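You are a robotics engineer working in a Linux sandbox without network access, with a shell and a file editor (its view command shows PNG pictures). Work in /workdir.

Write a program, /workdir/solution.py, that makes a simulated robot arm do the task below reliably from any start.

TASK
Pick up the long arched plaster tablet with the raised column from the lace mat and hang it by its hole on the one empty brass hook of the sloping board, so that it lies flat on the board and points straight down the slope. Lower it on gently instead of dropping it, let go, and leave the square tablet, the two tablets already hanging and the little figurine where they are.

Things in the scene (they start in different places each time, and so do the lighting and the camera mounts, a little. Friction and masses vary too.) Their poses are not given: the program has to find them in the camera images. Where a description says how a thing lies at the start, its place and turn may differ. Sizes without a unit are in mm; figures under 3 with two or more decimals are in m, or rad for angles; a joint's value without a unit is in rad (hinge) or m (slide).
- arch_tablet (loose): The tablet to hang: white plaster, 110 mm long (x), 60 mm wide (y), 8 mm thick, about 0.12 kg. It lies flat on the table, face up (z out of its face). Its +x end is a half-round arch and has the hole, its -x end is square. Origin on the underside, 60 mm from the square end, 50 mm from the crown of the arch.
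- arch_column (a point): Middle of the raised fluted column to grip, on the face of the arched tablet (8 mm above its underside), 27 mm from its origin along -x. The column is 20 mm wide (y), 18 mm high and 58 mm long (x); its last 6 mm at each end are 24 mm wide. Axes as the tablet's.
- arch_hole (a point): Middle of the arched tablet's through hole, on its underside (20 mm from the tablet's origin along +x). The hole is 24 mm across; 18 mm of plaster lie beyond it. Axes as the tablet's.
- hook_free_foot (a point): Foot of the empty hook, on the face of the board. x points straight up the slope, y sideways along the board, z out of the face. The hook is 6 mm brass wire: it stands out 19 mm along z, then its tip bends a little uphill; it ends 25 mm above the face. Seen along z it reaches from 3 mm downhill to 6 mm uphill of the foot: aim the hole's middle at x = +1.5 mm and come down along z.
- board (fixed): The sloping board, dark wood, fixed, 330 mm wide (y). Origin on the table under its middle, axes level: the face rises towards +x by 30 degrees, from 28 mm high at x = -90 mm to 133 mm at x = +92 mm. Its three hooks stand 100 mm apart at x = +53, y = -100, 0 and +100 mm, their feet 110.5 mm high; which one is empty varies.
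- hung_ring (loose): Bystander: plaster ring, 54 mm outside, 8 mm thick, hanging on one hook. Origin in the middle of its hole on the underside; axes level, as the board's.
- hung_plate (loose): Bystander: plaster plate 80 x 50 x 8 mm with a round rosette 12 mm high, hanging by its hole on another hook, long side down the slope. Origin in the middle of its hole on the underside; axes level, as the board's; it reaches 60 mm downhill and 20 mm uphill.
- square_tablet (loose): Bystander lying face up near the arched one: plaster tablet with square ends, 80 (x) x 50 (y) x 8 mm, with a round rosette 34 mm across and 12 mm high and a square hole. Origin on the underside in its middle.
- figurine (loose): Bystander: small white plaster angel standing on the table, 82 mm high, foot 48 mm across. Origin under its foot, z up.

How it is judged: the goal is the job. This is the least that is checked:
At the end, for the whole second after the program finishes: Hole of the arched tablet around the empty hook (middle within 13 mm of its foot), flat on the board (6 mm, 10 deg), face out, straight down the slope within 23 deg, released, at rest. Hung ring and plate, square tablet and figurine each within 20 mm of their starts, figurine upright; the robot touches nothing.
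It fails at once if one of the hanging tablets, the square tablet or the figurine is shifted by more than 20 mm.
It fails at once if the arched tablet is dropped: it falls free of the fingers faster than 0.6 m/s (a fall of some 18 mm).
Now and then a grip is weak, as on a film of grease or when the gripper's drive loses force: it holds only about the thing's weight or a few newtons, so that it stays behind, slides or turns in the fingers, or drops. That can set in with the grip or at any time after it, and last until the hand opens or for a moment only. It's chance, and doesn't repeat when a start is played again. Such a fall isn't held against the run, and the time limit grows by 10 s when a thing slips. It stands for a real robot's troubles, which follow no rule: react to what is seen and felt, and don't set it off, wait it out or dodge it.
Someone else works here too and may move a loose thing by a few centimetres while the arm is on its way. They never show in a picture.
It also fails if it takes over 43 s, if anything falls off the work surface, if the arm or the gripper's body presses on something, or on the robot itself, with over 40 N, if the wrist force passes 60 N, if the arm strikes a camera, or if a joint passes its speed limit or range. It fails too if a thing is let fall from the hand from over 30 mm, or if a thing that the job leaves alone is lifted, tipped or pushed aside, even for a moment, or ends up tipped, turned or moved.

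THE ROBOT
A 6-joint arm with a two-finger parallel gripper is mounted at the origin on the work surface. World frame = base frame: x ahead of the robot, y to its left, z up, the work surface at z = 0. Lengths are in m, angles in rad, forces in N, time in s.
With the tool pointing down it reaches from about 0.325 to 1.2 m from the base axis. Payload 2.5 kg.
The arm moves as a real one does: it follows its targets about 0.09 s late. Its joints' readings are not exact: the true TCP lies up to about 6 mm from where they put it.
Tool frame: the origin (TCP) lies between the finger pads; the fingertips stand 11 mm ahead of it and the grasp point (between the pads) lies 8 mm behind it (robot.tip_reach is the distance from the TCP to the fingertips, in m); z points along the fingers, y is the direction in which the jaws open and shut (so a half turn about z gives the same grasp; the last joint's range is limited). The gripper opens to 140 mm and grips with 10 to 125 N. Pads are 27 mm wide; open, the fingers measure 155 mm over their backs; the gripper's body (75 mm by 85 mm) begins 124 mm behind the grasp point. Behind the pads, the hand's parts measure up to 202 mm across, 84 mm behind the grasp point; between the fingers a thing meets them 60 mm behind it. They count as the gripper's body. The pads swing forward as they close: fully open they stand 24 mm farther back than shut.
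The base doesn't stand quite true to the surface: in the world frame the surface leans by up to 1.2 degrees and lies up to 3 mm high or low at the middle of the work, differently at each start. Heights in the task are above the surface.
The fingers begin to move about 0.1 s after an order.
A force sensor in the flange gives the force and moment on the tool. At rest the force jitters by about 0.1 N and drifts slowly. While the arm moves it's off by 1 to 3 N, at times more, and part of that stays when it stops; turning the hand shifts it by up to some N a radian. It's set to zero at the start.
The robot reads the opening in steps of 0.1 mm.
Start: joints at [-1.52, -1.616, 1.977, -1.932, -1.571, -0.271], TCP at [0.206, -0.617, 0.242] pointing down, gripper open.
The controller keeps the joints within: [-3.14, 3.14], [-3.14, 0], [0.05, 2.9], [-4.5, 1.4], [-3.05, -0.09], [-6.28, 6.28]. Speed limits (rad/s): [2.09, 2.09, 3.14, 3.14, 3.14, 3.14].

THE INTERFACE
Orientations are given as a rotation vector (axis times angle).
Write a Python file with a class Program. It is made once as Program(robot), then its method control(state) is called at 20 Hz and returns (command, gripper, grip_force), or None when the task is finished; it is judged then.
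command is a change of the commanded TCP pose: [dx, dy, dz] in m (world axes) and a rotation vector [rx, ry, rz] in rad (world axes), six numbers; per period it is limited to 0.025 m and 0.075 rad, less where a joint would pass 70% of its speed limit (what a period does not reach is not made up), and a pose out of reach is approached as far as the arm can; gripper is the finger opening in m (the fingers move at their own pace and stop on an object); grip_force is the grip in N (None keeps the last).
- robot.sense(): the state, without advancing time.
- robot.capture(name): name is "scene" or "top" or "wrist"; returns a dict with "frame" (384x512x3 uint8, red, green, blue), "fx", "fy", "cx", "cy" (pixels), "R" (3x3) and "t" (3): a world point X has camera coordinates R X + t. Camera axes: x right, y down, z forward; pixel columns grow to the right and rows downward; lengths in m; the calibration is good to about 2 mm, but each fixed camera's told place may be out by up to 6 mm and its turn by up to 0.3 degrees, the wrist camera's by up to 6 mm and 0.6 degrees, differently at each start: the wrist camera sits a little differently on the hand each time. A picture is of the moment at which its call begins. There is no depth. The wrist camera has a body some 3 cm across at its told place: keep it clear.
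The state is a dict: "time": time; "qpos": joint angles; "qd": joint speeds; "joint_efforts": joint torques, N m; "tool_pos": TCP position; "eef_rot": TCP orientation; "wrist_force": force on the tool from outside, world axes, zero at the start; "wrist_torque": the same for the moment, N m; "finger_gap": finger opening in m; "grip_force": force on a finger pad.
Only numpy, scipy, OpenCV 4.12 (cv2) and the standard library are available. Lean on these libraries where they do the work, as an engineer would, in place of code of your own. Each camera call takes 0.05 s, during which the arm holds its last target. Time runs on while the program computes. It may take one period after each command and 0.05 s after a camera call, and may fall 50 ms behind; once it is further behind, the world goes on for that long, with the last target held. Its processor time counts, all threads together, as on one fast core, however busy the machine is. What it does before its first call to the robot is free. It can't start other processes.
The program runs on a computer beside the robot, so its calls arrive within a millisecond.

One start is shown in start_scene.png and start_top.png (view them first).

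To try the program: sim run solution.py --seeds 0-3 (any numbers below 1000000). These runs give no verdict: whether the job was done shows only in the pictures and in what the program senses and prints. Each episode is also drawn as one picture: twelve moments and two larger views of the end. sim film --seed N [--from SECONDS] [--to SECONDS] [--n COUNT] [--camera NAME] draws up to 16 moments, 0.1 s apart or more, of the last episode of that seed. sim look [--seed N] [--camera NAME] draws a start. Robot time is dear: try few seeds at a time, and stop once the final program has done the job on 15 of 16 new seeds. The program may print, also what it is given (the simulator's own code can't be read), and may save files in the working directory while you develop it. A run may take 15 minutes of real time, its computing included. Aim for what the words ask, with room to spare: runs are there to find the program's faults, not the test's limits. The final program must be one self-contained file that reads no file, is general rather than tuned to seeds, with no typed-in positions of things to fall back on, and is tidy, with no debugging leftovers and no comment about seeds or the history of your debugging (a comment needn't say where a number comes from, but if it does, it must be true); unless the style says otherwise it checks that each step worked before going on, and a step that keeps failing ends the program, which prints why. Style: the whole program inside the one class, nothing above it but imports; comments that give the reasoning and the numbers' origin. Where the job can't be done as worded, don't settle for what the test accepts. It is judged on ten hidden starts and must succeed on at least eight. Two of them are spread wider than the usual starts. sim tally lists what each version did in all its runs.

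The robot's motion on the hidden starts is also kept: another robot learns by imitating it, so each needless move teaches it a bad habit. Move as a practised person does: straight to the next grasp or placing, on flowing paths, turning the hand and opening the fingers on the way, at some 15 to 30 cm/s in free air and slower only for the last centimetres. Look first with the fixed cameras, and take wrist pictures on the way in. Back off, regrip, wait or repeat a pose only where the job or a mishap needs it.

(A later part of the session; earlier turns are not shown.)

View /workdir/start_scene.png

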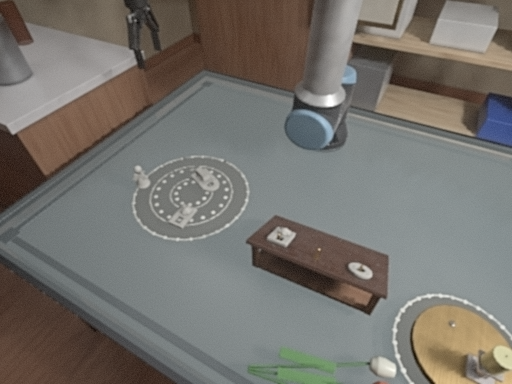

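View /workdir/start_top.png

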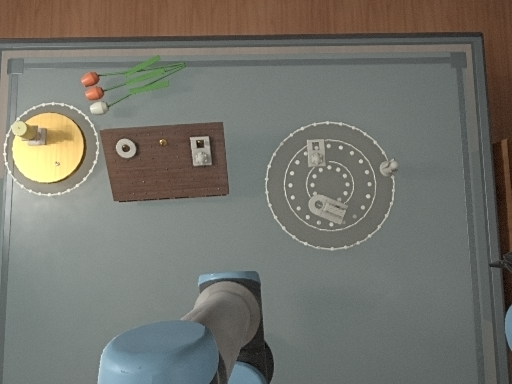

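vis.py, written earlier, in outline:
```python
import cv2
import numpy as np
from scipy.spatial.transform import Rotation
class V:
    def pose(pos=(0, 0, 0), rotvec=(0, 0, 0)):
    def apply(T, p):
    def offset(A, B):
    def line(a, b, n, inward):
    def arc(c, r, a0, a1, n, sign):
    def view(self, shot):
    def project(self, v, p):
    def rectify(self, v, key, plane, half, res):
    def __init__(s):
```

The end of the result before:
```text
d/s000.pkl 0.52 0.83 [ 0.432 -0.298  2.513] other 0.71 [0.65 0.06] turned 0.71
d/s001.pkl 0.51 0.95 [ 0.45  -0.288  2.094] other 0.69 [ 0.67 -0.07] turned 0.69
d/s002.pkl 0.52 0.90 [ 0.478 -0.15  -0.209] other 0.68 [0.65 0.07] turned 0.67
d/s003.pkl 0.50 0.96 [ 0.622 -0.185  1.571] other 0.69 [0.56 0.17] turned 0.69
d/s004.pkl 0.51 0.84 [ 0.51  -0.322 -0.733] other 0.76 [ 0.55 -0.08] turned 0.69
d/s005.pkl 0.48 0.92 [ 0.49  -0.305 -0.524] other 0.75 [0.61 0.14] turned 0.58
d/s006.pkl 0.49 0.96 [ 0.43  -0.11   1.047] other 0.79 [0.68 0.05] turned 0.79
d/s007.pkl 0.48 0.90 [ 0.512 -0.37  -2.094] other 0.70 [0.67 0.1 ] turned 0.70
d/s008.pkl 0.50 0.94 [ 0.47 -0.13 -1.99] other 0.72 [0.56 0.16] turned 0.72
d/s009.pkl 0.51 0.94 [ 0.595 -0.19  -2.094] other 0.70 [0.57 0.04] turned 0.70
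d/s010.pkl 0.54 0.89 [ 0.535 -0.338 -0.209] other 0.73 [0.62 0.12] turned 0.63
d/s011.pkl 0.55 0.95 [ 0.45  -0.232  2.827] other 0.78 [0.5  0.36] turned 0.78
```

```bash
cd /workdir; cat >> vis.py <<'E'
    def find_edges(s, v, key, T, model, reach):
        p = s.apply(T, model[:, :3])
        uv = s.project(v, p)
        along = s.project(v, p + 1e-3 * model[:, 3:6] @ T[:3, :3].T) - uv
        along /= np.linalg.norm(along, axis=1, keepdims=True) + 1e-9
        n = along[:, ::-1] * (1, -1)
        n *= np.sign(((s.project(v, p + 1e-3 * model[:, 6:9] @ T[:3, :3].T) - uv) * n).sum(1, keepdims=True))
        d = np.arange(-reach - 1, reach + 1.1, 0.5)
        prof = 0
        for k in (-1, 0, 1):
            at = ((uv + k * along)[:, None] + d[:, None] * n[:, None]).astype(np.float32)
            prof = prof + cv2.remap(v[key], at, None, cv2.INTER_LINEAR, borderMode=cv2.BORDER_REPLICATE) / 3
        g = prof[:, 2:] - prof[:, :-2]
        mid, d = g[:, 1:-1], d[2:-2]
        peak = (mid >= g[:, :-2]) & (mid >= g[:, 2:]) & (mid > 1.5)
        rank = np.where(peak, np.sqrt(np.abs(mid)) * np.exp(-0.5 * (d / reach) ** 2), 0)
        i, k = np.arange(len(p)), rank.argmax(1)
        a, b, c = g[i, k], g[i, k + 1], g[i, k + 2]
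        shift = d[k] + 0.25 * (a - c) / np.minimum(a - 2 * b + c, -1e-6)
        seen = ((uv > 4) & (uv < np.array(v['grey'].shape[::-1]) - 5)).all(1)
        found = seen & peak[i, k]
        return n, (uv * n).sum(1) + np.where(found, shift, 0), found * b / (np.abs(b) + 3), seen
    def fit(s, views, key, model, T, sigma, reaches, prior=None):
        prior = T if prior is None else prior
        W0 = np.diag(1 / np.square(sigma))
        for reach in reaches:
            ms = [model(v, T) for v in views]
            es = [s.find_edges(v, key, T, m, reach) for v, m in zip(views, ms)]
            def res(T):
                return np.concatenate([(s.project(v, s.apply(T, m[:, :3])) * e[0]).sum(1) - e[1] for v, m, e in zip(views, ms, es)])
            w0, seen = (np.concatenate([e[k] for e in es]) for k in (2, 3))
            r = res(T)
            J = np.array([res(T @ s.pose(d[:3], d[3:])) - r for d in 1e-5 * np.eye(6)]).T / 1e-5
            x, x0 = np.zeros(6), s.offset(prior, T)
            for _ in range(4):
                w = w0 / (1 + ((r + J @ x) / (0.3 * reach)) ** 2)
                H = (J.T * w) @ J + W0
                x = -np.linalg.solve(H, J.T @ (w * r) + W0 @ x0)
            T = T @ s.pose(x[:3], x[3:])
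        s.dbg = (views, ms, r + J @ x, w0)
        return T, ((np.abs(r + J @ x) < 1.0) & (w0 > 0)).sum() / max(seen.sum(), 1)
    def draw(s, T, z=3, box=None):
        views, ms, r, w = s.dbg
        v, m = views[0], ms[0]
        im = cv2.resize(v['rgb'][:, :, ::-1].astype(np.uint8), None, fx=z, fy=z, interpolation=cv2.INTER_CUBIC)
        uv = s.project(v, s.apply(T, m[:, :3]))
        for p, ri, wi in zip(uv, r, w):
            cv2.circle(im, tuple(int(a) for a in np.round((p + .5) * z - .5)), 1, (0, 255, 0) if wi > 0 and abs(ri) < 1 else (0, 0, 255), -1)
        if box:
            c = (uv.max(0) + uv.min(0)) / 2 * z
            im = cv2.getRectSubPix(im, box, tuple(float(a) for a in c))
        return im
    def pads(s, th=.0075, zt=-.013, hw=.0135, gap=.07):
        m = []
        for k in (-1, 1):
            y, yo = k * gap, k * (gap + th)
            m += [s.line((-hw + .002, y, zt), (hw - .002, y, zt), 14, (0, -k, 0)),
                  s.line((hw, y + k * .0015, zt), (hw, yo - k * .0015, zt), 6, (0, 0, 1)),
                  s.line((hw, yo, zt - .003), (hw, yo, zt - .04), 14, (0, k, 0)),
                  s.line((-hw, y, zt - .003), (-hw, y, zt - .03), 14, (-1, 0, 0))]
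        return np.vstack(m)
E
cat > t2.py <<'E'
import pickle,glob,time,sys
from vis import *
cv2.setNumThreads(1)
np.set_printoptions(precision=2,suppress=True,linewidth=150)
s=V()
D=[pickle.load(open(f,'rb')) for f in sorted(glob.glob('d/s*.pkl'))]
for th,hw in ((.0075,.0135),(.0065,.0135),(.0085,.0135),(.0075,.013),(.0075,.014)):
  X=[];ims=[];rs=[]
  for d in D:
    v=s.view(d['wrist']); T0=s.pose(d['st']['tool_pos'],d['st']['eef_rot']); m=s.pads(th,hw=hw)
    T,q=s.fit([v],'grey',lambda v,T:m,T0,[.004]*3+[.006]*3,(14,8,4,2,2))
    X.append(np.r_[s.offset(T0,T)*1000,q]); ims.append(s.draw(T,2,(640,200))); rs.append(s.dbg[2])
  X=np.array(X);print(th,hw,X.mean(0),X.std(0),np.sqrt(np.mean(np.square(rs))))
  if (th,hw)==(.0075,.0135): print(X); print(np.mean(rs,0)); cv2.imwrite('m.png',np.vstack([np.hstack(ims[i:i+2]) for i in range(0,12,2)]))
E
python3 t2.py
```

```text
0.0075 0.0135 [-2.47  0.26 -0.8   1.58  2.74 -2.36  0.69] [2.51 2.25 2.36 1.32 0.56 3.06 0.03] 0.8998277470167253
[[-3.8  -3.72 -1.84  2.01  3.4  -3.66  0.71]
 [-4.6   1.51 -1.97  2.41  1.75 -6.32  0.7 ]
 [-5.51  1.63 -0.27  1.13  2.81  2.29  0.71]
 [-1.03  0.06 -3.05 -0.38  1.74 -2.07  0.71]
 [ 3.12  1.93  1.43  2.12  3.09 -0.41  0.71]
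 [-0.05  0.35  3.72  2.27  2.45 -5.35  0.68]
 [-1.75 -1.12 -2.07  2.94  3.01 -4.97  0.67]
 [-1.83  1.96 -4.61  3.83  3.1  -5.37  0.71]
 [-3.06 -1.41 -1.75 -0.92  3.67  2.91  0.71]
 [-0.61  2.98 -2.47  0.51  2.64 -1.63  0.71]
 [-4.66 -3.86  2.61  2.11  2.74 -4.7   0.62]
 [-5.81  2.88  0.7   0.9   2.54  0.97  0.67]]
[ 0.12  0.06  0.13  0.17  0.19  0.14  0.04  0.03  0.14  0.19  0.19  0.09  0.02  0.07 -0.16 -0.2  -0.21 -0.16 -0.15 -0.06  0.94  0.91  0.9   0.89
  0.87  0.88  0.85  0.83  0.83  0.8   0.77  0.77  0.76  0.73  1.16  1.16  1.18  1.25  1.29  1.34  1.34  1.32  1.34  1.4   1.41  1.43  1.48  1.53
  0.34  0.11  0.12  0.1   0.08  0.07  0.07  0.07  0.04  0.03  0.06  0.01 -0.04  0.01 -0.33 -0.33 -0.35 -0.39 -0.41 -0.33  0.7   0.69  0.7   0.71
  0.67  0.66  0.64  0.67  0.63  0.64  0.6   0.6   0.62  0.6   1.28  1.27  1.3   1.29  1.3   1.32  1.35  1.35  1.38  1.39  1.39  1.42  1.45  1.45]
0.0065 0.0135 [-2.12  0.2  -1.03  0.02 -0.79 -2.83  0.96] [2.48 2.22 2.37 2.85 0.9  3.56 0.04] 0.5041755177768488
0.0085 0.0135 [-2.42  0.14 -0.98 -2.32 -0.56  0.36  0.62] [2.52 2.27 2.34 1.73 1.22 1.46 0.06] 0.9151520945001718
0.0075 0.013 [-2.01  0.25 -0.77  0.91  3.2  -1.91  0.96] [2.48 2.24 2.37 2.14 0.52 3.72 0.04] 0.47914793670213995
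0.0075 0.014 [-3.27  0.29 -0.71  1.69  2.47 -1.2   0.65] [2.49 2.22 2.37 2.35 0.54 3.4  0.05] 0.6426579087255729
```

```bash
cd /workdir; cat > t2.py <<'E'
import pickle,glob,time,sys
from vis import *
cv2.setNumThreads(1)
np.set_printoptions(precision=2,suppress=True,linewidth=150)
s=V()
D=[pickle.load(open(f,'rb')) for f in sorted(glob.glob('d/s*.pkl'))]
for th in (.006,.0065,.007,.0075):
 for hw in (.0125,.013,.0135):
  X=[];ims=[];rs=[]
  for d in D:
    v=s.view(d['wrist']); T0=s.pose(d['st']['tool_pos'],d['st']['eef_rot']); m=s.pads(th,hw=hw)
    T,q=s.fit([v],'grey',lambda v,T:m,T0,[.004]*3+[.006]*3,(14,8,4,2,2))
    X.append(np.r_[s.offset(T0,T)*1000,q]); ims.append(s.draw(T,2,(640,200))); rs.append(s.dbg[2])
  X=np.array(X);print(th,hw,X.mean(0),X.std(0),np.sqrt(np.mean(np.square(rs))))
E
python3 t2.py
```

```text
0.006 0.0125 [-1.2   0.23 -0.98  0.71 -2.73 -2.89  0.79] [2.5  2.23 2.38 1.6  1.   3.46 0.05] 0.7553503320455718
0.006 0.013 [-1.6   0.18 -1.03 -0.58 -3.05 -2.29  0.99] [2.47 2.22 2.36 2.66 0.77 3.4  0.02] 0.3154873688561776
0.006 0.0135 [-1.72  0.2  -1.09 -0.23 -1.74 -1.51  0.95] [2.45 2.21 2.36 2.92 0.52 3.41 0.03] 0.4344320711897709
0.0065 0.0125 [-1.38  0.23 -0.86  0.69 -1.13 -2.7   0.86] [2.5  2.22 2.38 2.6  1.01 3.78 0.01] 0.5594365968427364
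0.0065 0.013 [-1.76  0.2  -0.93 -0.22 -1.09 -2.61  1.  ] [2.48 2.22 2.39 3.12 1.12 3.6  0.  ] 0.1449436134662595
0.0065 0.0135 [-2.12  0.2  -1.03  0.02 -0.79 -2.83  0.96] [2.48 2.22 2.37 2.85 0.9  3.56 0.04] 0.5041755177768488
0.007 0.0125 [-1.65  0.28 -0.69  1.29  0.79 -1.82  0.98] [2.48 2.22 2.38 2.67 0.67 3.8  0.03] 0.41706320273631187
0.007 0.013 [-1.92  0.23 -0.82  0.74  1.6  -2.39  1.  ] [2.49 2.23 2.38 2.93 0.9  3.78 0.  ] 0.24946439516347238
0.007 0.0135 [-2.35  0.25 -0.86  1.2   1.81 -2.72  0.75] [2.51 2.23 2.38 2.51 0.75 3.59 0.04] 0.6839229375875864
0.0075 0.0125 [-1.99  0.3  -0.67  1.58  1.5  -1.24  0.94] [2.47 2.22 2.38 2.67 0.51 3.55 0.04] 0.44423772246380566
0.0075 0.013 [-2.01  0.25 -0.77  0.91  3.2  -1.91  0.96] [2.48 2.24 2.37 2.14 0.52 3.72 0.04] 0.47914793670213995
0.0075 0.0135 [-2.47  0.26 -0.8   1.58  2.74 -2.36  0.69] [2.51 2.25 2.36 1.32 0.56 3.06 0.03] 0.8998277470167253
```

```bash
cd /workdir; cat >> vis.py <<'E'
    def board_setup(s):
        s.face = s.pose((.053, 0, .1105), (0, -np.pi / 6, 0))
        lo, hi = -.143 / np.cos(np.pi / 6), .039 / np.cos(np.pi / 6)
        s.rim = np.vstack([s.line((hi, -.16, 0), (hi, .16, 0), 40, (-1, 0, 0)), s.line((lo, -.16, 0), (lo, .16, 0), 30, (1, 0, 0)),
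                           s.line((lo + .005, -.165, 0), (hi - .005, -.165, 0), 25, (0, 1, 0)), s.line((lo + .005, .165, 0), (hi - .005, .165, 0), 25, (0, -1, 0))])
    def find_board(s, v):
        r, g, b = cv2.split(v['rgb'])
        v['red'] = 200 * (r - g) / (r + g + 20)
        v['wood'] = ((r > 1.08 * g) & (g - b < r - g)).astype(np.float32)
        plane = s.pose((.62, 0, .08)); res = .006
        img, n = s.rectify(v, 'wood', plane, (.5, .8), res)
        out = []
        x, y = np.meshgrid(*[np.arange(-36, 37) * res] * 2)
        for a in np.radians(np.arange(-60, 61, 4)):
            e = np.maximum(abs(x * np.cos(a) + y * np.sin(a)) - .091, abs(y * np.cos(a) - x * np.sin(a)) - .165)
            inside, around = e < 0, (e >= 0) & (e < .025)
            t = (inside / inside.sum() - around / around.sum()).astype(np.float32)
            _, sc, _, at = cv2.minMaxLoc(cv2.matchTemplate(img, t, cv2.TM_CCORR))
            out.append((sc, plane @ s.pose((*((at - n + 36) * res), -.08), (0, 0, a))))
        sc, T = max(out, key=lambda c: c[0])
        rim = s.rim.copy(); rim[:, :3] = s.apply(s.face, rim[:, :3]); rim[:, 3:6] = rim[:, 3:6] @ s.face[:3, :3].T; rim[:, 6:] = rim[:, 6:] @ s.face[:3, :3].T
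        T, q = s.fit([v], 'red', lambda v, T: rim, T, (.03, .03, .001, .002, .002, .2), (8, 5, 3, 2))
        white = []
        for y in (-.1, 0, .1):
            ring = s.arc((-.006, y, .008), .02, 0, 6.2, 24, 1)[:, :3]
            uv = s.project(v, s.apply(T @ s.face, ring)).astype(np.float32)
            white.append(cv2.remap(v['wood'], uv[None], None, cv2.INTER_LINEAR).mean())
        return T, sc, q, np.array(white)
E
cat > t3.py <<'E'
import pickle,glob,time,sys
from vis import *
cv2.setNumThreads(1)
np.set_printoptions(precision=3,suppress=True,linewidth=150)
s=V();s.board_setup();ims=[]
for f in sorted(glob.glob('d/s*.pkl')):
    d=pickle.load(open(f,'rb')); v=s.view(d['top']); t=time.time()
    T,sc,q,w=s.find_board(v); print('%.2f'%(time.time()-t),s.offset(np.eye(4),T),sc,q,w); ims.append(s.draw(T,3,(480,360)))
cv2.imwrite('m.png',np.vstack([np.hstack(ims[i:i+4]) for i in range(0,12,4)]))
E
python3 t3.py
```

View /workdir/m.png

```text
0.03 [ 0.558  0.155 -0.    -0.    -0.     0.176] 0.5637000799179077 0.775 [0.    0.975 0.   ]
0.03 [ 0.603  0.044 -0.    -0.     0.    -0.257] 0.5483819246292114 0.2 [0.237 0.802 1.   ]
0.02 [ 0.599  0.062 -0.    -0.     0.    -0.169] 0.5511664152145386 1.0 [0.    0.212 1.   ]
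0.02 [ 0.518  0.155 -0.    -0.     0.     0.032] 0.6439793109893799 0.9833333333333333 [1.    0.188 0.   ]
0.02 [ 0.514  0.018 -0.001 -0.    -0.    -0.093] 0.6252959370613098 0.825 [0.076 0.    0.92 ]
0.02 [ 0.551  0.035 -0.    -0.     0.001 -0.174] 0.6258544921875 0.975 [0.115 1.    0.3  ]
0.02 [ 0.579  0.047 -0.    -0.    -0.    -0.178] 0.5572183132171631 0.18333333333333332 [1.    0.197 0.771]
0.02 [ 0.629  0.087  0.    -0.     0.    -0.046] 0.5644487142562866 0.7833333333333333 [0.    0.091 0.937]
0.02 [ 0.523  0.147 -0.    -0.     0.001  0.112] 0.5901283621788025 1.0 [0.    0.152 1.   ]
0.03 [ 0.516  0.123 -0.    -0.     0.     0.111] 0.5656417608261108 0.7833333333333333 [0.028 1.    0.   ]
0.02 [ 0.576  0.111 -0.    -0.     0.001 -0.148] 0.5795688033103943 0.9666666666666667 [0.    0.204 1.   ]
0.02 [ 0.45   0.231 -0.001 -0.001 -0.001 -0.188] 0.7493826150894165 0.9666666666666667 [1.    0.178 0.268]
```

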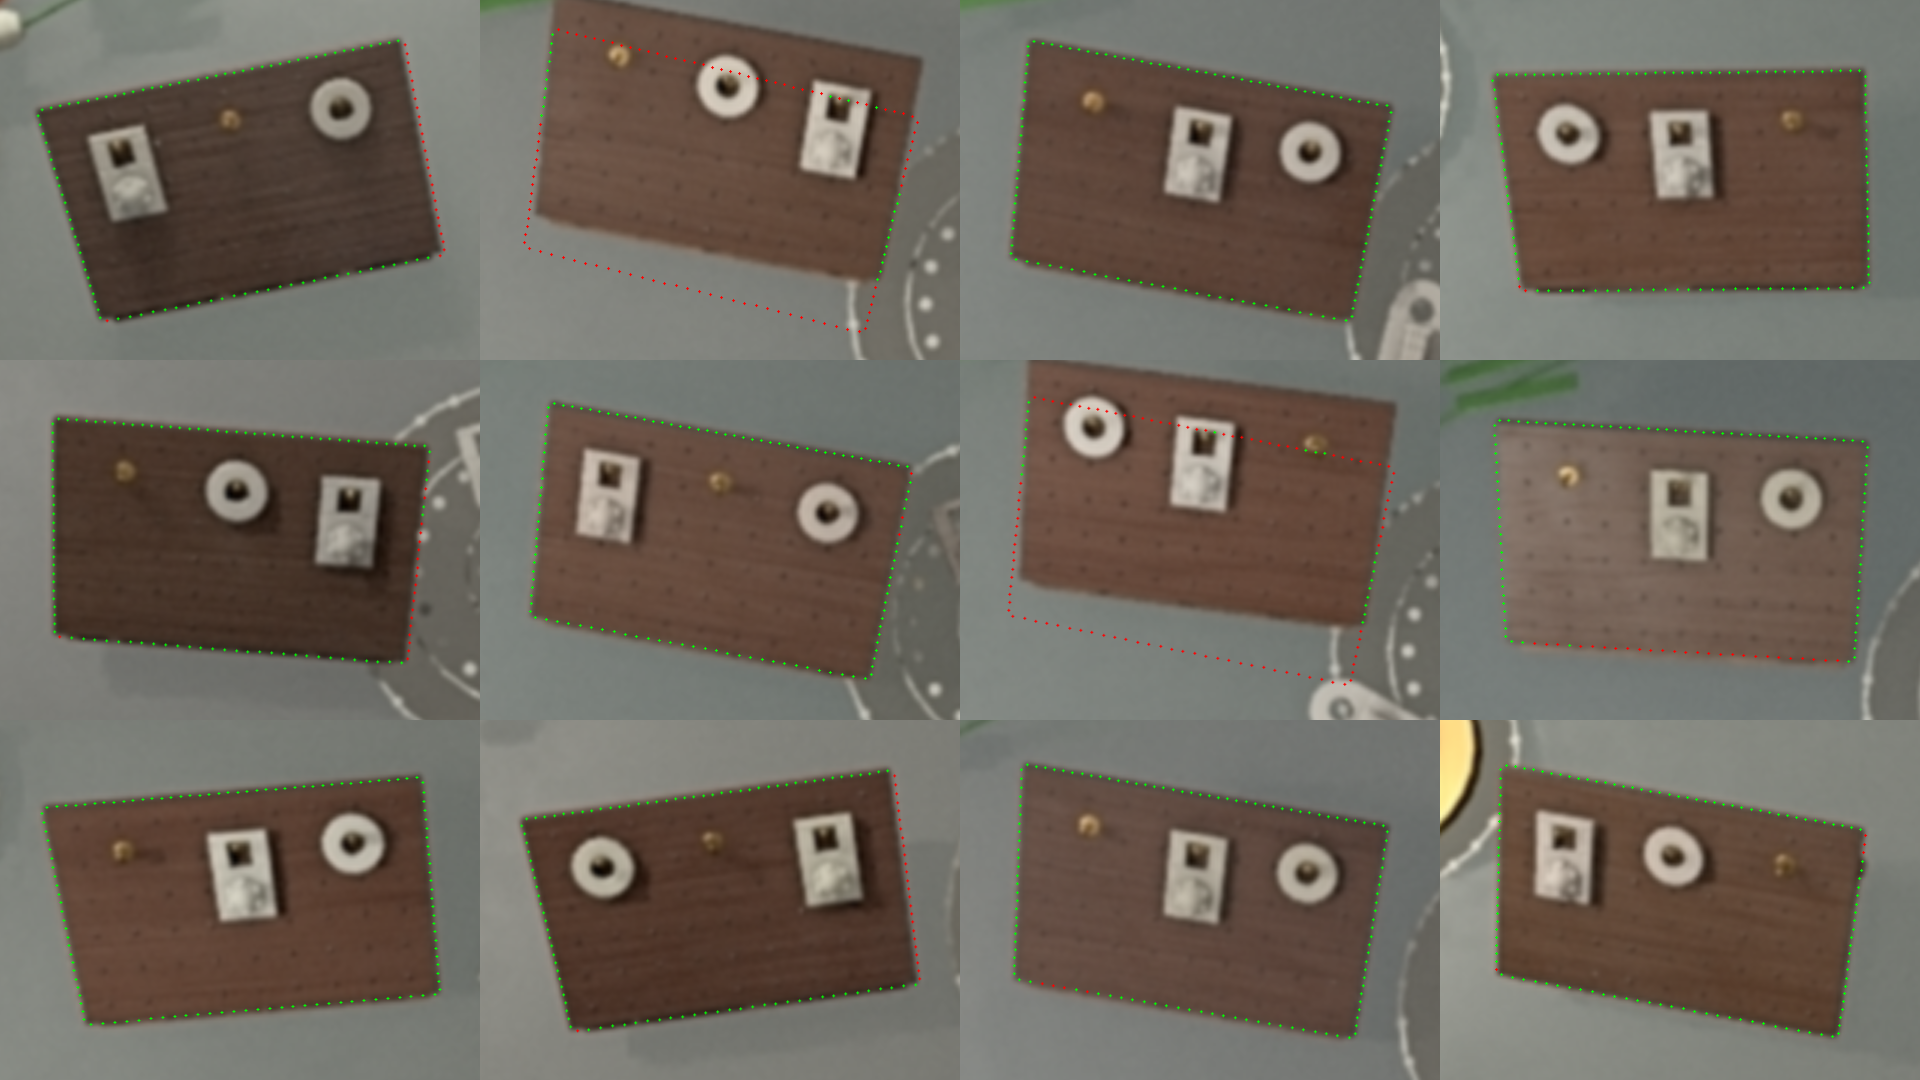

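```bash
cd /workdir; cat > solution.py <<'E'
import cv2
import numpy as np
from scipy.interpolate import BSpline
from scipy.spatial.transform import Rotation


class Program:
    PERIOD = 0.05
    GRIP_X = -0.024
    TIP_CLEAR = 0.004
    OPENING = 0.046
    GRIP_FORCE = 30.0
    CELL = 0.0025

    def __init__(self, robot):
        cv2.setNumThreads(1)
        self.robot = robot
        self.build_models()
        self.grasp = self.pose((self.GRIP_X, 0, 0.008 + self.TIP_CLEAR + robot.tip_reach), (np.pi, 0, 0))
        self.opening = self.OPENING
        self.mount = np.eye(4)
        self.steps = self.job()

    def control(self, state):
        self.state = state
        return next(self.steps, None)

    def note(self, *a, **k):
        pass

    def job(self):
        self.target = self.hand()
        self.home_q6 = self.state["qpos"][5]
        self.calibrate_wrist(self.look("wrist"))
        top = self.look("top")
        self.find_board(top)
        self.find_tablet(top)
        yield self.command(self.target)
        self.views = []
        start = self.target[:3, 3]
        goal = self.tablet @ self.grasp
        above = goal[:3, 3] + (0, 0, 0.15)
        yield from self.move([above], lambda: self.tablet @ self.grasp, watch=self.track_tablet, watch_from=0.3)
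        self.opening = 0.0
        for _ in range(14):
            yield self.command(self.target)
        self.held = np.linalg.inv(self.grasp)
        self.track_held(self.look("wrist"))
        yield self.command(self.target)
        self.views = []
        def over(x, z):
            return self.hook @ self.pose((x - 0.02, 0, z)) @ np.linalg.inv(self.held)
        here = self.target[:3, 3]
        gate = over(0.0015, 0.10)[:3, 3]
        def watch(v):
            self.track_held(v)
            self.track_hook(v)
        yield from self.move([np.r_[here[:2], gate[2]], gate], lambda: over(0.0015, 0.03), watch=watch, watch_from=1, turn=(0.15, 0.85))
        for _ in range(4):
            yield self.command(self.target)
        watch(self.look("wrist"))
        yield from self.move([], lambda: over(0.0015, 0.006), watch=watch, watch_from=1)
        self.note("creep")
        f0 = self.state["wrist_force"]
        for _ in range(30):
            yield self.command(self.target @ self.pose((0, 0, 0.0005)))
            if (self.state["wrist_force"] - f0) @ self.hook[:3, 2] > 5:
                break
        self.note("touch", h=self.offset(self.hook, self.hand() @ self.held))
        watch(self.look("wrist"))
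        self.opening = self.OPENING
        for _ in range(10):
            yield self.command(self.target)
        up = self.target @ self.pose((0, 0, -0.08))
        yield from self.move([], lambda: up, watch=lambda v: None, watch_from=1)

    # ---------------------------------------------------------------- motion

    def hand(self):
        return self.pose(self.state["tool_pos"], self.state["eef_rot"])

    def command(self, T):
        step = T[:3, 3] - self.target[:3, 3]
        turn = Rotation.from_matrix(T[:3, :3] @ self.target[:3, :3].T).as_rotvec()
        step = self.capped(step, 0.0245)
        turn = self.capped(turn, 0.074)
        self.target = self.nudged(self.target, np.r_[step, turn])
        return np.r_[step, turn], self.opening, self.GRIP_FORCE

    def plan(self, via, end, turn, end_speed):
        start = self.target
        points = np.array([start[:3, 3], *via, end[:3, 3]])
        k = min(2, len(points) - 1)
        knots = np.r_[[0] * k, np.linspace(0, 1, len(points) - k + 1), [1] * k]
        path = BSpline(knots, points, k)(np.linspace(0, 1, 200))
        ds = np.maximum(np.linalg.norm(np.diff(path, axis=0), axis=1), 1e-7)
        s = np.r_[0, np.cumsum(ds)]
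        q = Rotation.from_matrix(start[:3, :3].T @ end[:3, :3]).as_quat(canonical=True)
        twist = 2 * np.arctan2(q[2], q[3])
        sweep = np.arctan2(end[1, 3], end[0, 3]) - np.arctan2(start[1, 3], start[0, 3])
        if abs(twist) > np.pi / 2:
            twist -= 2 * np.pi * np.round((self.state["qpos"][5] + sweep + twist - self.home_q6) / (2 * np.pi))
        swing = Rotation.from_matrix(end[:3, :3] @ (start @ self.pose(rotvec=(0, 0, twist)))[:3, :3].T).as_rotvec()
        u = np.clip((s / s[-1] - turn[0]) / (turn[1] - turn[0]), 0, 1)
        rate = np.clip(np.minimum(u, 1 - u) / 0.15, 0, 1)
        share = np.cumsum(rate * np.r_[0, ds])
        share /= share[-1]
        angle = np.hypot(twist, np.linalg.norm(swing)) * np.diff(share)
        speed = np.minimum(0.28, 1.3 * ds / np.maximum(angle, 1e-9))
        speed = np.minimum(np.r_[0, speed], 0.03 + 2.5 * (s[-1] - s))
        speed[-1] = end_speed
        for i in range(1, len(s)):
            speed[i] = min(speed[i], np.sqrt(speed[i - 1] ** 2 + 2 * 0.7 * ds[i - 1]))
        for i in range(len(s) - 2, -1, -1):
            speed[i] = min(speed[i], np.sqrt(speed[i + 1] ** 2 + 2 * 0.7 * ds[i]))
        times = np.r_[0, np.cumsum(2 * ds / (speed[1:] + speed[:-1]))]

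        def at(t):
            f = np.interp(t, times, share)
            T = self.pose(rotvec=f * swing) @ start @ self.pose(rotvec=(0, 0, f * twist))
            T[:3, 3] = [np.interp(t, times, c) for c in path.T]
            return T, np.interp(t, times, s[-1] - s), np.interp(t, times[1:], angle / np.diff(times))
        return at, times[-1]

    def move(self, via, goal, watch=None, watch_from=0.0, turn=(0.0, 0.75), end_speed=0.0):
        end = goal()
        at, duration = self.plan(via, end, turn, end_speed)
        shift, clock, since, last = np.zeros(6), 0.0, 9, None
        due = False
        while True:
            held_over = due
            if due:
                watch(self.look("wrist"))
                since = 0
            since += 1
            _, left, spin = at(clock)
            due = watch is not None and since >= 4 and left < watch_from and spin < 0.95
            dt = self.PERIOD * (1 + 0.5 * held_over + 0.5 * due)
            want = goal()
            miss = np.r_[want[:3, 3] - end[:3, 3], Rotation.from_matrix(want[:3, :3] @ end[:3, :3].T).as_rotvec()] - shift
            shift += np.r_[self.capped(0.3 * miss[:3], 0.1 * dt), self.capped(0.3 * miss[3:], 0.6 * dt)]
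            clock += dt
            yield self.command(self.nudged(at(clock)[0], shift))
            if clock >= duration and np.linalg.norm(miss[:3]) < 0.001:
                return

    # ---------------------------------------------------------------- perception

    def look(self, name):
        hand = self.robot.sense()
        shot = self.robot.capture(name)
        return self.make_view(name, shot, self.pose(hand["tool_pos"], hand["eef_rot"]))

    def make_view(self, name, shot, hand):
        E = np.eye(4)
        E[:3, :3], E[:3, 3] = shot["R"], shot["t"]
        if name == "wrist":
            E = E @ hand @ self.mount @ np.linalg.inv(hand)
        K = np.array([[shot["fx"], 0, shot["cx"]], [0, shot["fy"], shot["cy"]], [0, 0, 1]])
        rgb = cv2.GaussianBlur(shot["frame"].astype(np.float32), (0, 0), 0.8)
        r, g, b = cv2.split(rgb)
        return dict(K=K, E=E, hand=hand, rgb=rgb, grey=(r + g + b) / 3, red=200 * (r - g) / (r + g + 20))

    def calibrate_wrist(self, view):
        T, match = self.fit([view], "grey", lambda v, T: self.pads, view["hand"], [0.004] * 3 + [0.006] * 3, (14, 8, 4, 2, 2))
        self.mount = np.linalg.inv(view["hand"]) @ T
        self.note("mount", m=self.offset(np.eye(4), self.mount), q=match)

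    def find_board(self, view):
        r, g, b = cv2.split(view["rgb"])
        view["wood"] = ((r > 1.08 * g) & (g - b < r - g)).astype(np.float32)
        plane, cell = self.pose((0.62, 0, 0.08)), 0.006
        wood, centre = self.rectify(view, "wood", plane, (0.5, 0.8), cell)
        x, y = np.meshgrid(*[np.arange(-38, 39) * cell] * 2)
        best = (-1, None)
        for a in np.radians(np.arange(-60, 61, 4)):
            out = np.maximum(abs(x * np.cos(a) + y * np.sin(a)) - 0.102, abs(y * np.cos(a) - x * np.sin(a)) - 0.165)
            inside, around = out < 0, (out >= 0) & (out < 0.025)
            template = (inside / inside.sum() - around / around.sum()).astype(np.float32)
            _, score, _, at = cv2.minMaxLoc(cv2.matchTemplate(wood, template, cv2.TM_CCORR))
            if score > best[0]:
                best = score, plane @ self.pose((*((at - centre + 38) * cell), -0.08), (0, 0, a))
        rim = self.moved(self.rim, self.face)
        board, match = self.fit([view], "red", lambda v, T: rim, best[1], (0.03, 0.03, 0.001, 0.002, 0.002, 0.2), (14, 8, 5, 3, 2))
        bare = []
        for y in (-0.1, 0, 0.1):
            ring = self.arc((-0.006, y, 0.008), 0.02, 0, 6.2, 24, 1)[:, :3]
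            bare.append(self.sample(view["wood"], self.project(view, self.apply(board @ self.face, ring))[None]).mean())
        self.hook_y = 0.1 * (np.argmax(bare) - 1)
        self.hook = self.hook_from_top = board @ self.face @ self.pose((0, self.hook_y, 0))
        self.note("board", b=self.offset(np.eye(4), board), q=match, bare=np.array(bare))

    def find_tablet(self, view):
        score, T = self.search(view, self.pose((0.62, 0, 0)), (0.3, 0.6), np.pi)[0]
        self.tablet, match = self.fit([view], "grey", self.tablet_edges, T, (0.01, 0.01, 0.0005, 0.002, 0.002, 0.2), (3, 2))
        self.tablet_from_top = self.tablet
        self.note("tablet", t=self.offset(np.eye(4), self.tablet), s=score, q=match)

    def tablet_edges(self, view, T):
        return self.outline

    def track_tablet(self, view):
        score, T = self.search(view, self.tablet, (0.05, 0.05), 0.5)[0]
        T, match = self.fit([view], "grey", self.tablet_edges, T, (0.02, 0.02, 0.005, 0.01, 0.01, 0.2), (5, 3, 2))
        self.note("track", d=self.offset(self.tablet_from_top, T), s=score, q=match, T=T)
        if match > 0.5:
            self.tablet = T

    def track_held(self, view):
        T, match = self.fit([view], "grey", self.tablet_edges, view["hand"] @ self.held, (0.005, 0.001, 0.002, 0.01, 0.02, 0.01), (5, 3, 2))
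        self.note("held", d=self.offset(np.linalg.inv(self.grasp), np.linalg.inv(view["hand"]) @ T), q=match, T=T)
        self.held = np.linalg.inv(view["hand"]) @ T

    def track_hook(self, view):
        rim = self.moved(self.rim, self.pose((0, -self.hook_y, 0)))
        T, match = self.fit([view], "red", lambda v, T: rim, self.hook, (0.008, 0.008, 0.006, 0.012, 0.012, 0.02), (12, 6, 3, 2), self.hook_from_top)
        self.note("hook", d=self.offset(self.hook_from_top, T), q=match, T=T)
        if match > 0.5:
            self.hook = T

    # ---------------------------------------------------------------- vision tools

    def build_models(self):
        z = 0.008
        self.outline = np.vstack([
            self.line((-0.057, 0.03, z), (0.018, 0.03, z), 22, (0, -1, 0)),
            self.line((-0.057, -0.03, z), (0.018, -0.03, z), 22, (0, 1, 0)),
            self.line((-0.06, -0.027, z), (-0.06, 0.027, z), 14, (1, 0, 0)),
            self.arc((0.02, 0, z), 0.03, -1.55, 1.55, 30, -1),
            self.arc((0.02, 0, z), 0.012, 0, 6.05, 26, 1)])
        self.templates = []
        for a in np.linspace(-np.pi, np.pi, 60, endpoint=False):
            edges = self.moved(self.outline, self.pose(rotvec=(0, 0, a)))
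            cell, frac = np.divmod(edges[:, :2] / self.CELL + 29, 1)
            template = np.zeros((59, 59, 2), np.float32)
            for corner in np.ndindex(2, 2):
                col, row = (cell + corner).astype(int).T
                np.add.at(template, (row, col), edges[:, 6:8] * abs(1 - frac - corner).prod(1, keepdims=True))
            self.templates.append((a, template / len(edges)))
        self.face = self.pose((0.053, 0, 0.1105), (0, -np.pi / 6, 0))
        low, high = np.array([-0.090 - 0.053, 0.092 - 0.053]) / np.cos(np.pi / 6)
        self.rim = np.vstack(
            [self.line((high, -0.16, 0), (high, 0.16, 0), 40, (-1, 0, 0)),
             self.line((low, -0.16, 0), (low, 0.16, 0), 30, (1, 0, 0))]
            + [self.line((low + 0.005, k * 0.165, 0), (high - 0.005, k * 0.165, 0), 25, (0, -k, 0)) for k in (-1, 1)])
        x, z, pads = 0.013, self.robot.tip_reach - 0.024, []
        for k in (-1, 1):
            pads += [self.line((-0.011, k * 0.07, z), (0.011, k * 0.07, z), 14, (0, -k, 0)),
                     self.line((x, k * 0.0715, z), (x, k * 0.075, z), 6, (0, 0, 1)),
                     self.line((x, k * 0.0765, z - 0.003), (x, k * 0.0765, z - 0.04), 14, (0, k, 0)),
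                     self.line((-x, k * 0.07, z - 0.003), (-x, k * 0.07, z - 0.03), 14, (-1, 0, 0))]
        self.pads = np.vstack(pads)

    def search(self, view, plane, half, spread):
        image, centre = self.rectify(view, "grey", plane @ self.pose((0, 0, 0.008)), np.add(half, 29 * self.CELL), self.CELL)
        slope = np.dstack([cv2.Sobel(image, -1, 1, 0), cv2.Sobel(image, -1, 0, 1)]) / 8
        slope /= np.sqrt((slope * slope).sum(2, keepdims=True) + 2.5 ** 2)
        found = []
        for a, template in self.templates:
            if abs(a) <= spread:
                _, score, _, at = cv2.minMaxLoc(cv2.matchTemplate(slope, template, cv2.TM_CCORR))
                found.append((score, plane @ self.pose((*((at - centre + 29) * self.CELL), 0), (0, 0, a))))
        return sorted(found, key=lambda c: -c[0])

    def find_edges(self, view, channel, T, model, reach):
        edges = self.moved(model, T)
        uv = self.project(view, edges[:, :3])
        along = self.project(view, edges[:, :3] + 1e-3 * edges[:, 3:6]) - uv
        along /= np.linalg.norm(along, axis=1, keepdims=True) + 1e-9
        normal = along[:, ::-1] * (1, -1)
        brighter = self.project(view, edges[:, :3] + 1e-3 * edges[:, 6:]) - uv
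        normal *= np.sign((brighter * normal).sum(1, keepdims=True))
        d = np.arange(-reach - 1, reach + 1.1, 0.5)
        profile = sum(self.sample(view[channel], (uv + k * along)[:, None] + d[:, None] * normal[:, None]) for k in (-1, 0, 1)) / 3
        rise = profile[:, 2:] - profile[:, :-2]
        mid, d = rise[:, 1:-1], d[2:-2]
        peak = (mid >= rise[:, :-2]) & (mid >= rise[:, 2:]) & (mid > 1.5)
        i, k = np.arange(len(uv)), (peak * np.sqrt(abs(mid)) * np.exp(-0.5 * (d / reach) ** 2)).argmax(1)
        a, b, c = rise[i, k], rise[i, k + 1], rise[i, k + 2]
        shift = d[k] + 0.25 * (a - c) / np.minimum(a - 2 * b + c, -1e-6)
        seen = ((uv > 4) & (uv < np.array(view["grey"].shape[::-1]) - 5)).all(1)
        found = seen & peak[i, k]
        return normal, (uv * normal).sum(1) + np.where(found, shift, 0), found * b / (abs(b) + 3), seen

    def fit(self, views, channel, model, T, sigma, reaches, prior=None):
        prior = T if prior is None else prior
        stiffness = np.diag(1 / np.square(sigma))
        for reach in reaches:
            models = [model(v, T) for v in views]
            edges = [self.find_edges(v, channel, T, m, reach) for v, m in zip(views, models)]

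            def misses(P):
                return np.concatenate([(self.project(v, self.apply(P, m[:, :3])) * e[0]).sum(1) - e[1]
                                       for v, m, e in zip(views, models, edges)])
            strength, seen = (np.concatenate([e[k] for e in edges]) for k in (2, 3))
            r = misses(T)
            J = np.array([misses(T @ self.pose(d[:3], d[3:])) - r for d in 1e-5 * np.eye(6)]).T / 1e-5
            x, strain = np.zeros(6), self.offset(prior, T)
            for _ in range(4):
                w = strength / (1 + ((r + J @ x) / (0.3 * reach)) ** 2)
                x = -np.linalg.solve((J.T * w) @ J + stiffness, J.T @ (w * r) + stiffness @ strain)
            T = T @ self.pose(x[:3], x[3:])
        self.dbg = (views, models, r + J @ x, strength, T)
        return T, ((abs(r + J @ x) < 1) & (strength > 0)).sum() / max(seen.sum(), 1)

    def project(self, view, points):
        c = self.apply(view["E"], points) @ view["K"].T
        return c[..., :2] / np.maximum(c[..., 2:], 1e-3)

    def rectify(self, view, channel, plane, half, cell):
        centre = np.round(np.array(half) / cell).astype(int)
        grid = np.array([[cell, 0, -centre[0] * cell], [0, cell, -centre[1] * cell], [0, 0, 0], [0, 0, 1]])
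        H = view["K"] @ (view["E"] @ plane)[:3] @ grid
        return cv2.warpPerspective(view[channel], H, tuple(2 * centre + 1), flags=cv2.INTER_LINEAR | cv2.WARP_INVERSE_MAP,
                                   borderMode=cv2.BORDER_REPLICATE), centre

    @staticmethod
    def sample(image, uv):
        return cv2.remap(image, uv.astype(np.float32), None, cv2.INTER_LINEAR, borderMode=cv2.BORDER_REPLICATE)

    # ---------------------------------------------------------------- geometry

    @staticmethod
    def pose(pos=(0, 0, 0), rotvec=(0, 0, 0)):
        T = np.eye(4)
        T[:3, :3], T[:3, 3] = cv2.Rodrigues(np.array(rotvec, float))[0], pos
        return T

    @staticmethod
    def apply(T, points):
        return np.asarray(points) @ T[:3, :3].T + T[:3, 3]

    @staticmethod
    def offset(A, B):
        D = np.linalg.inv(A) @ B
        return np.r_[D[:3, 3], Rotation.from_matrix(D[:3, :3]).as_rotvec()]

    def nudged(self, T, change):
        out = self.pose(rotvec=change[3:]) @ T
        out[:3, 3] = T[:3, 3] + change[:3]
        return out

    @staticmethod
    def capped(vector, limit):
        return vector * min(1, limit / max(np.linalg.norm(vector), 1e-12))

    @staticmethod
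    def line(a, b, count, brighter):
        along = np.subtract(b, a) / np.linalg.norm(np.subtract(b, a))
        return np.hstack([np.linspace(a, b, count), np.tile([*along, *brighter], (count, 1))])

    @staticmethod
    def arc(centre, radius, first, last, count, outward):
        a = np.linspace(first, last, count)
        out = np.c_[np.cos(a), np.sin(a), 0 * a]
        return np.hstack([centre + radius * out, np.cross((0, 0, 1), out), outward * out])

    def moved(self, model, T):
        return np.hstack([self.apply(T, model[:, :3]), model[:, 3:6] @ T[:3, :3].T, model[:, 6:] @ T[:3, :3].T])
E
cat > devtail.py <<'E'

import pickle, os, time
_Base = Program
class Program(_Base):
    def __init__(s, robot):
        s.log = dict(states=[], shots=[], notes=[]); np.set_printoptions(precision=1, suppress=True, linewidth=170)
        super().__init__(robot)
    def make_view(s, name, shot, hand):
        v = super().make_view(name, shot, hand)
        s.log['shots'].append(dict(name=name, shot=shot, hand=hand, time=s.state['time'], gap=s.state['finger_gap'], mount=s.mount))
        return v
    def note(s, what, **k):
        d = getattr(s, 'dbg', None)
        s.log['notes'].append(dict(what=what, time=s.state['time'], shot=len(s.log['shots']) - 1, k=k,
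            pts=None if d is None else (s.project(d[0][-1], s.apply(d[4], d[1][-1][:, :3])), d[2][-len(d[1][-1]):], d[3][-len(d[1][-1]):])))
    def control(s, st):
        try:
            out = super().control(st)
        except Exception:
            import traceback; print(traceback.format_exc()); out = None
        s.log['states'].append(dict(st, target=s.target, opening=s.opening))
        if out is None or st['time'] > 42 or len(s.log['states']) % 10**9 == 0:
            n = len(os.listdir('/workdir/L'))
            pickle.dump(s.log, open('/workdir/L/%03d.pkl' % n, 'wb')); print('log', n)
            return None
        return out
E
cat > show.py <<'E'
import pickle,sys,cv2,numpy as np
np.set_printoptions(precision=1,suppress=True,linewidth=170)
L=pickle.load(open('L/%03d.pkl'%int(sys.argv[1]),'rb')); mode=sys.argv[2] if len(sys.argv)>2 else 'n'
if 'n' in mode:
  for n in L['notes']:
    print('%5.2f #%d %s'%(n['time'],n['shot'],n['what']),*['%s=%s'%(a,(b*1000 if isinstance(b,np.ndarray) else np.round(b,2))) for a,b in n['k'].items() if a!='T'])
if 's' in mode:
  from scipy.spatial.transform import Rotation as R
  a,b=(float(x) for x in sys.argv[3:5]) if len(sys.argv)>4 else (0,99)
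  p=None
  for s in L['states']:
    v=0 if p is None else np.linalg.norm(s['tool_pos']-p['tool_pos'])/(s['time']-p['time']); p=s
    if a<=s['time']<=b: print('%5.2f'%s['time'],s['tool_pos']*1000,'v%3.0f'%(v*1000),'e',(s['target'][:3,3]-s['tool_pos'])*1000,'F',s['wrist_force'],'gap %.1f g %.1f qd1 %.2f qd6 %.2f'%(s['finger_gap']*1000,s['grip_force'],s['qd'][0],s['qd'][5]))
if 'i' in mode:
  ids=[int(x) for x in sys.argv[3:]] or [i for i,s in enumerate(L['shots']) if s['name']=='wrist'][1:]
  z=2 if len(ids)<=4 else 1; c=2 if z==2 else 4; ims=[]
  for i in ids:
    im=cv2.resize(L['shots'][i]['shot']['frame'][:,:,::-1],None,fx=z,fy=z,interpolation=cv2.INTER_CUBIC)
    if 'r' not in mode:
     for n in L['notes']:
      if n['shot']==i and n['pts'] is not None and 'q' in n['k']:
        for p,r,w in zip(*n['pts']):
          if abs(p).max()<2000: cv2.circle(im,tuple(int(a) for a in np.round((p+.5)*z-.5)),1,(0,255,0) if w>0 and abs(r)<1 else (0,0,255),-1)
    cv2.putText(im,'#%d %.2f'%(i,L['shots'][i]['time']),(5,20),0,.6,(0,255,255),2); ims.append(im)
  while len(ims)%c: ims.append(0*ims[0])
  cv2.imwrite('m.png',np.vstack([np.hstack(ims[i:i+c]) for i in range(0,len(ims),c)]))
E
mkdir -p L; cat solution.py devtail.py > dev.py; sim run dev.py --seeds 0; python3 show.py 0 ns;  python3 show.py 0 i
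```

View /workdir/m.png

```text
seed 0: ran (1.87 s, 0.47 s of it while the program computed)
  peaks (forces smoothed over 0.04 s; joint_speed as a share of its limit): {'wrist_N': 0.06, 'joint_speed': 0.0}
  printed:
    Traceback (most recent call last):
      File "/workdir/dev.py", line 377, in control
        out = super().control(st)
      File "/workdir/dev.py", line 26, in control
        return next(self.steps, None)
      File "/workdir/dev.py", line 37, in job
        self.find_tablet(top)
        ~~~~~~~~~~~~~~~~^^^^^
      File "/workdir/dev.py", line 197, in find_tablet
        self.note("tablet", t=self.offset(np.eye(4), self.tablet), s=score, q=match)
        ~~~~~~~~~^^^^^^^^^^^^^^^^^^^^^^^^^^^^^^^^^^^^^^^^^^^^^^^^^^^^^^^^^^^^^^^^^^^
    TypeError: Program.note() got multiple values for argument 's'
    
    log 0
1 run
 0.00 #0 mount m=[-3.9  1.5 -2.2  4.6 -1.7 -7. ] q=1.0
 0.00 #1 board b=[ 644.2   36.2    0.    -0.2    0.4 -201.4] q=0.85 bare=[ 190.7    0.  1000. ]
 0.00 [ 205.6 -616.6  242.2] v  0 e [0. 0. 0.] F [0. 0. 0.] gap 140.0 g 0.0 qd1 0.00 qd6 0.00
Traceback (most recent call last):
  File "/workdir/show.py", line 26, in <module>
    cv2.imwrite('m.png',np.vstack([np.hstack(ims[i:i+c]) for i in range(0,len(ims),c)]))
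                        ~~~~~~~~~^^^^^^^^^^^^^^^^^^^^^^^^^^^^^^^^^^^^^^^^^^^^^^^^^^^^^^
ValueError: need at least one array to concatenate
```

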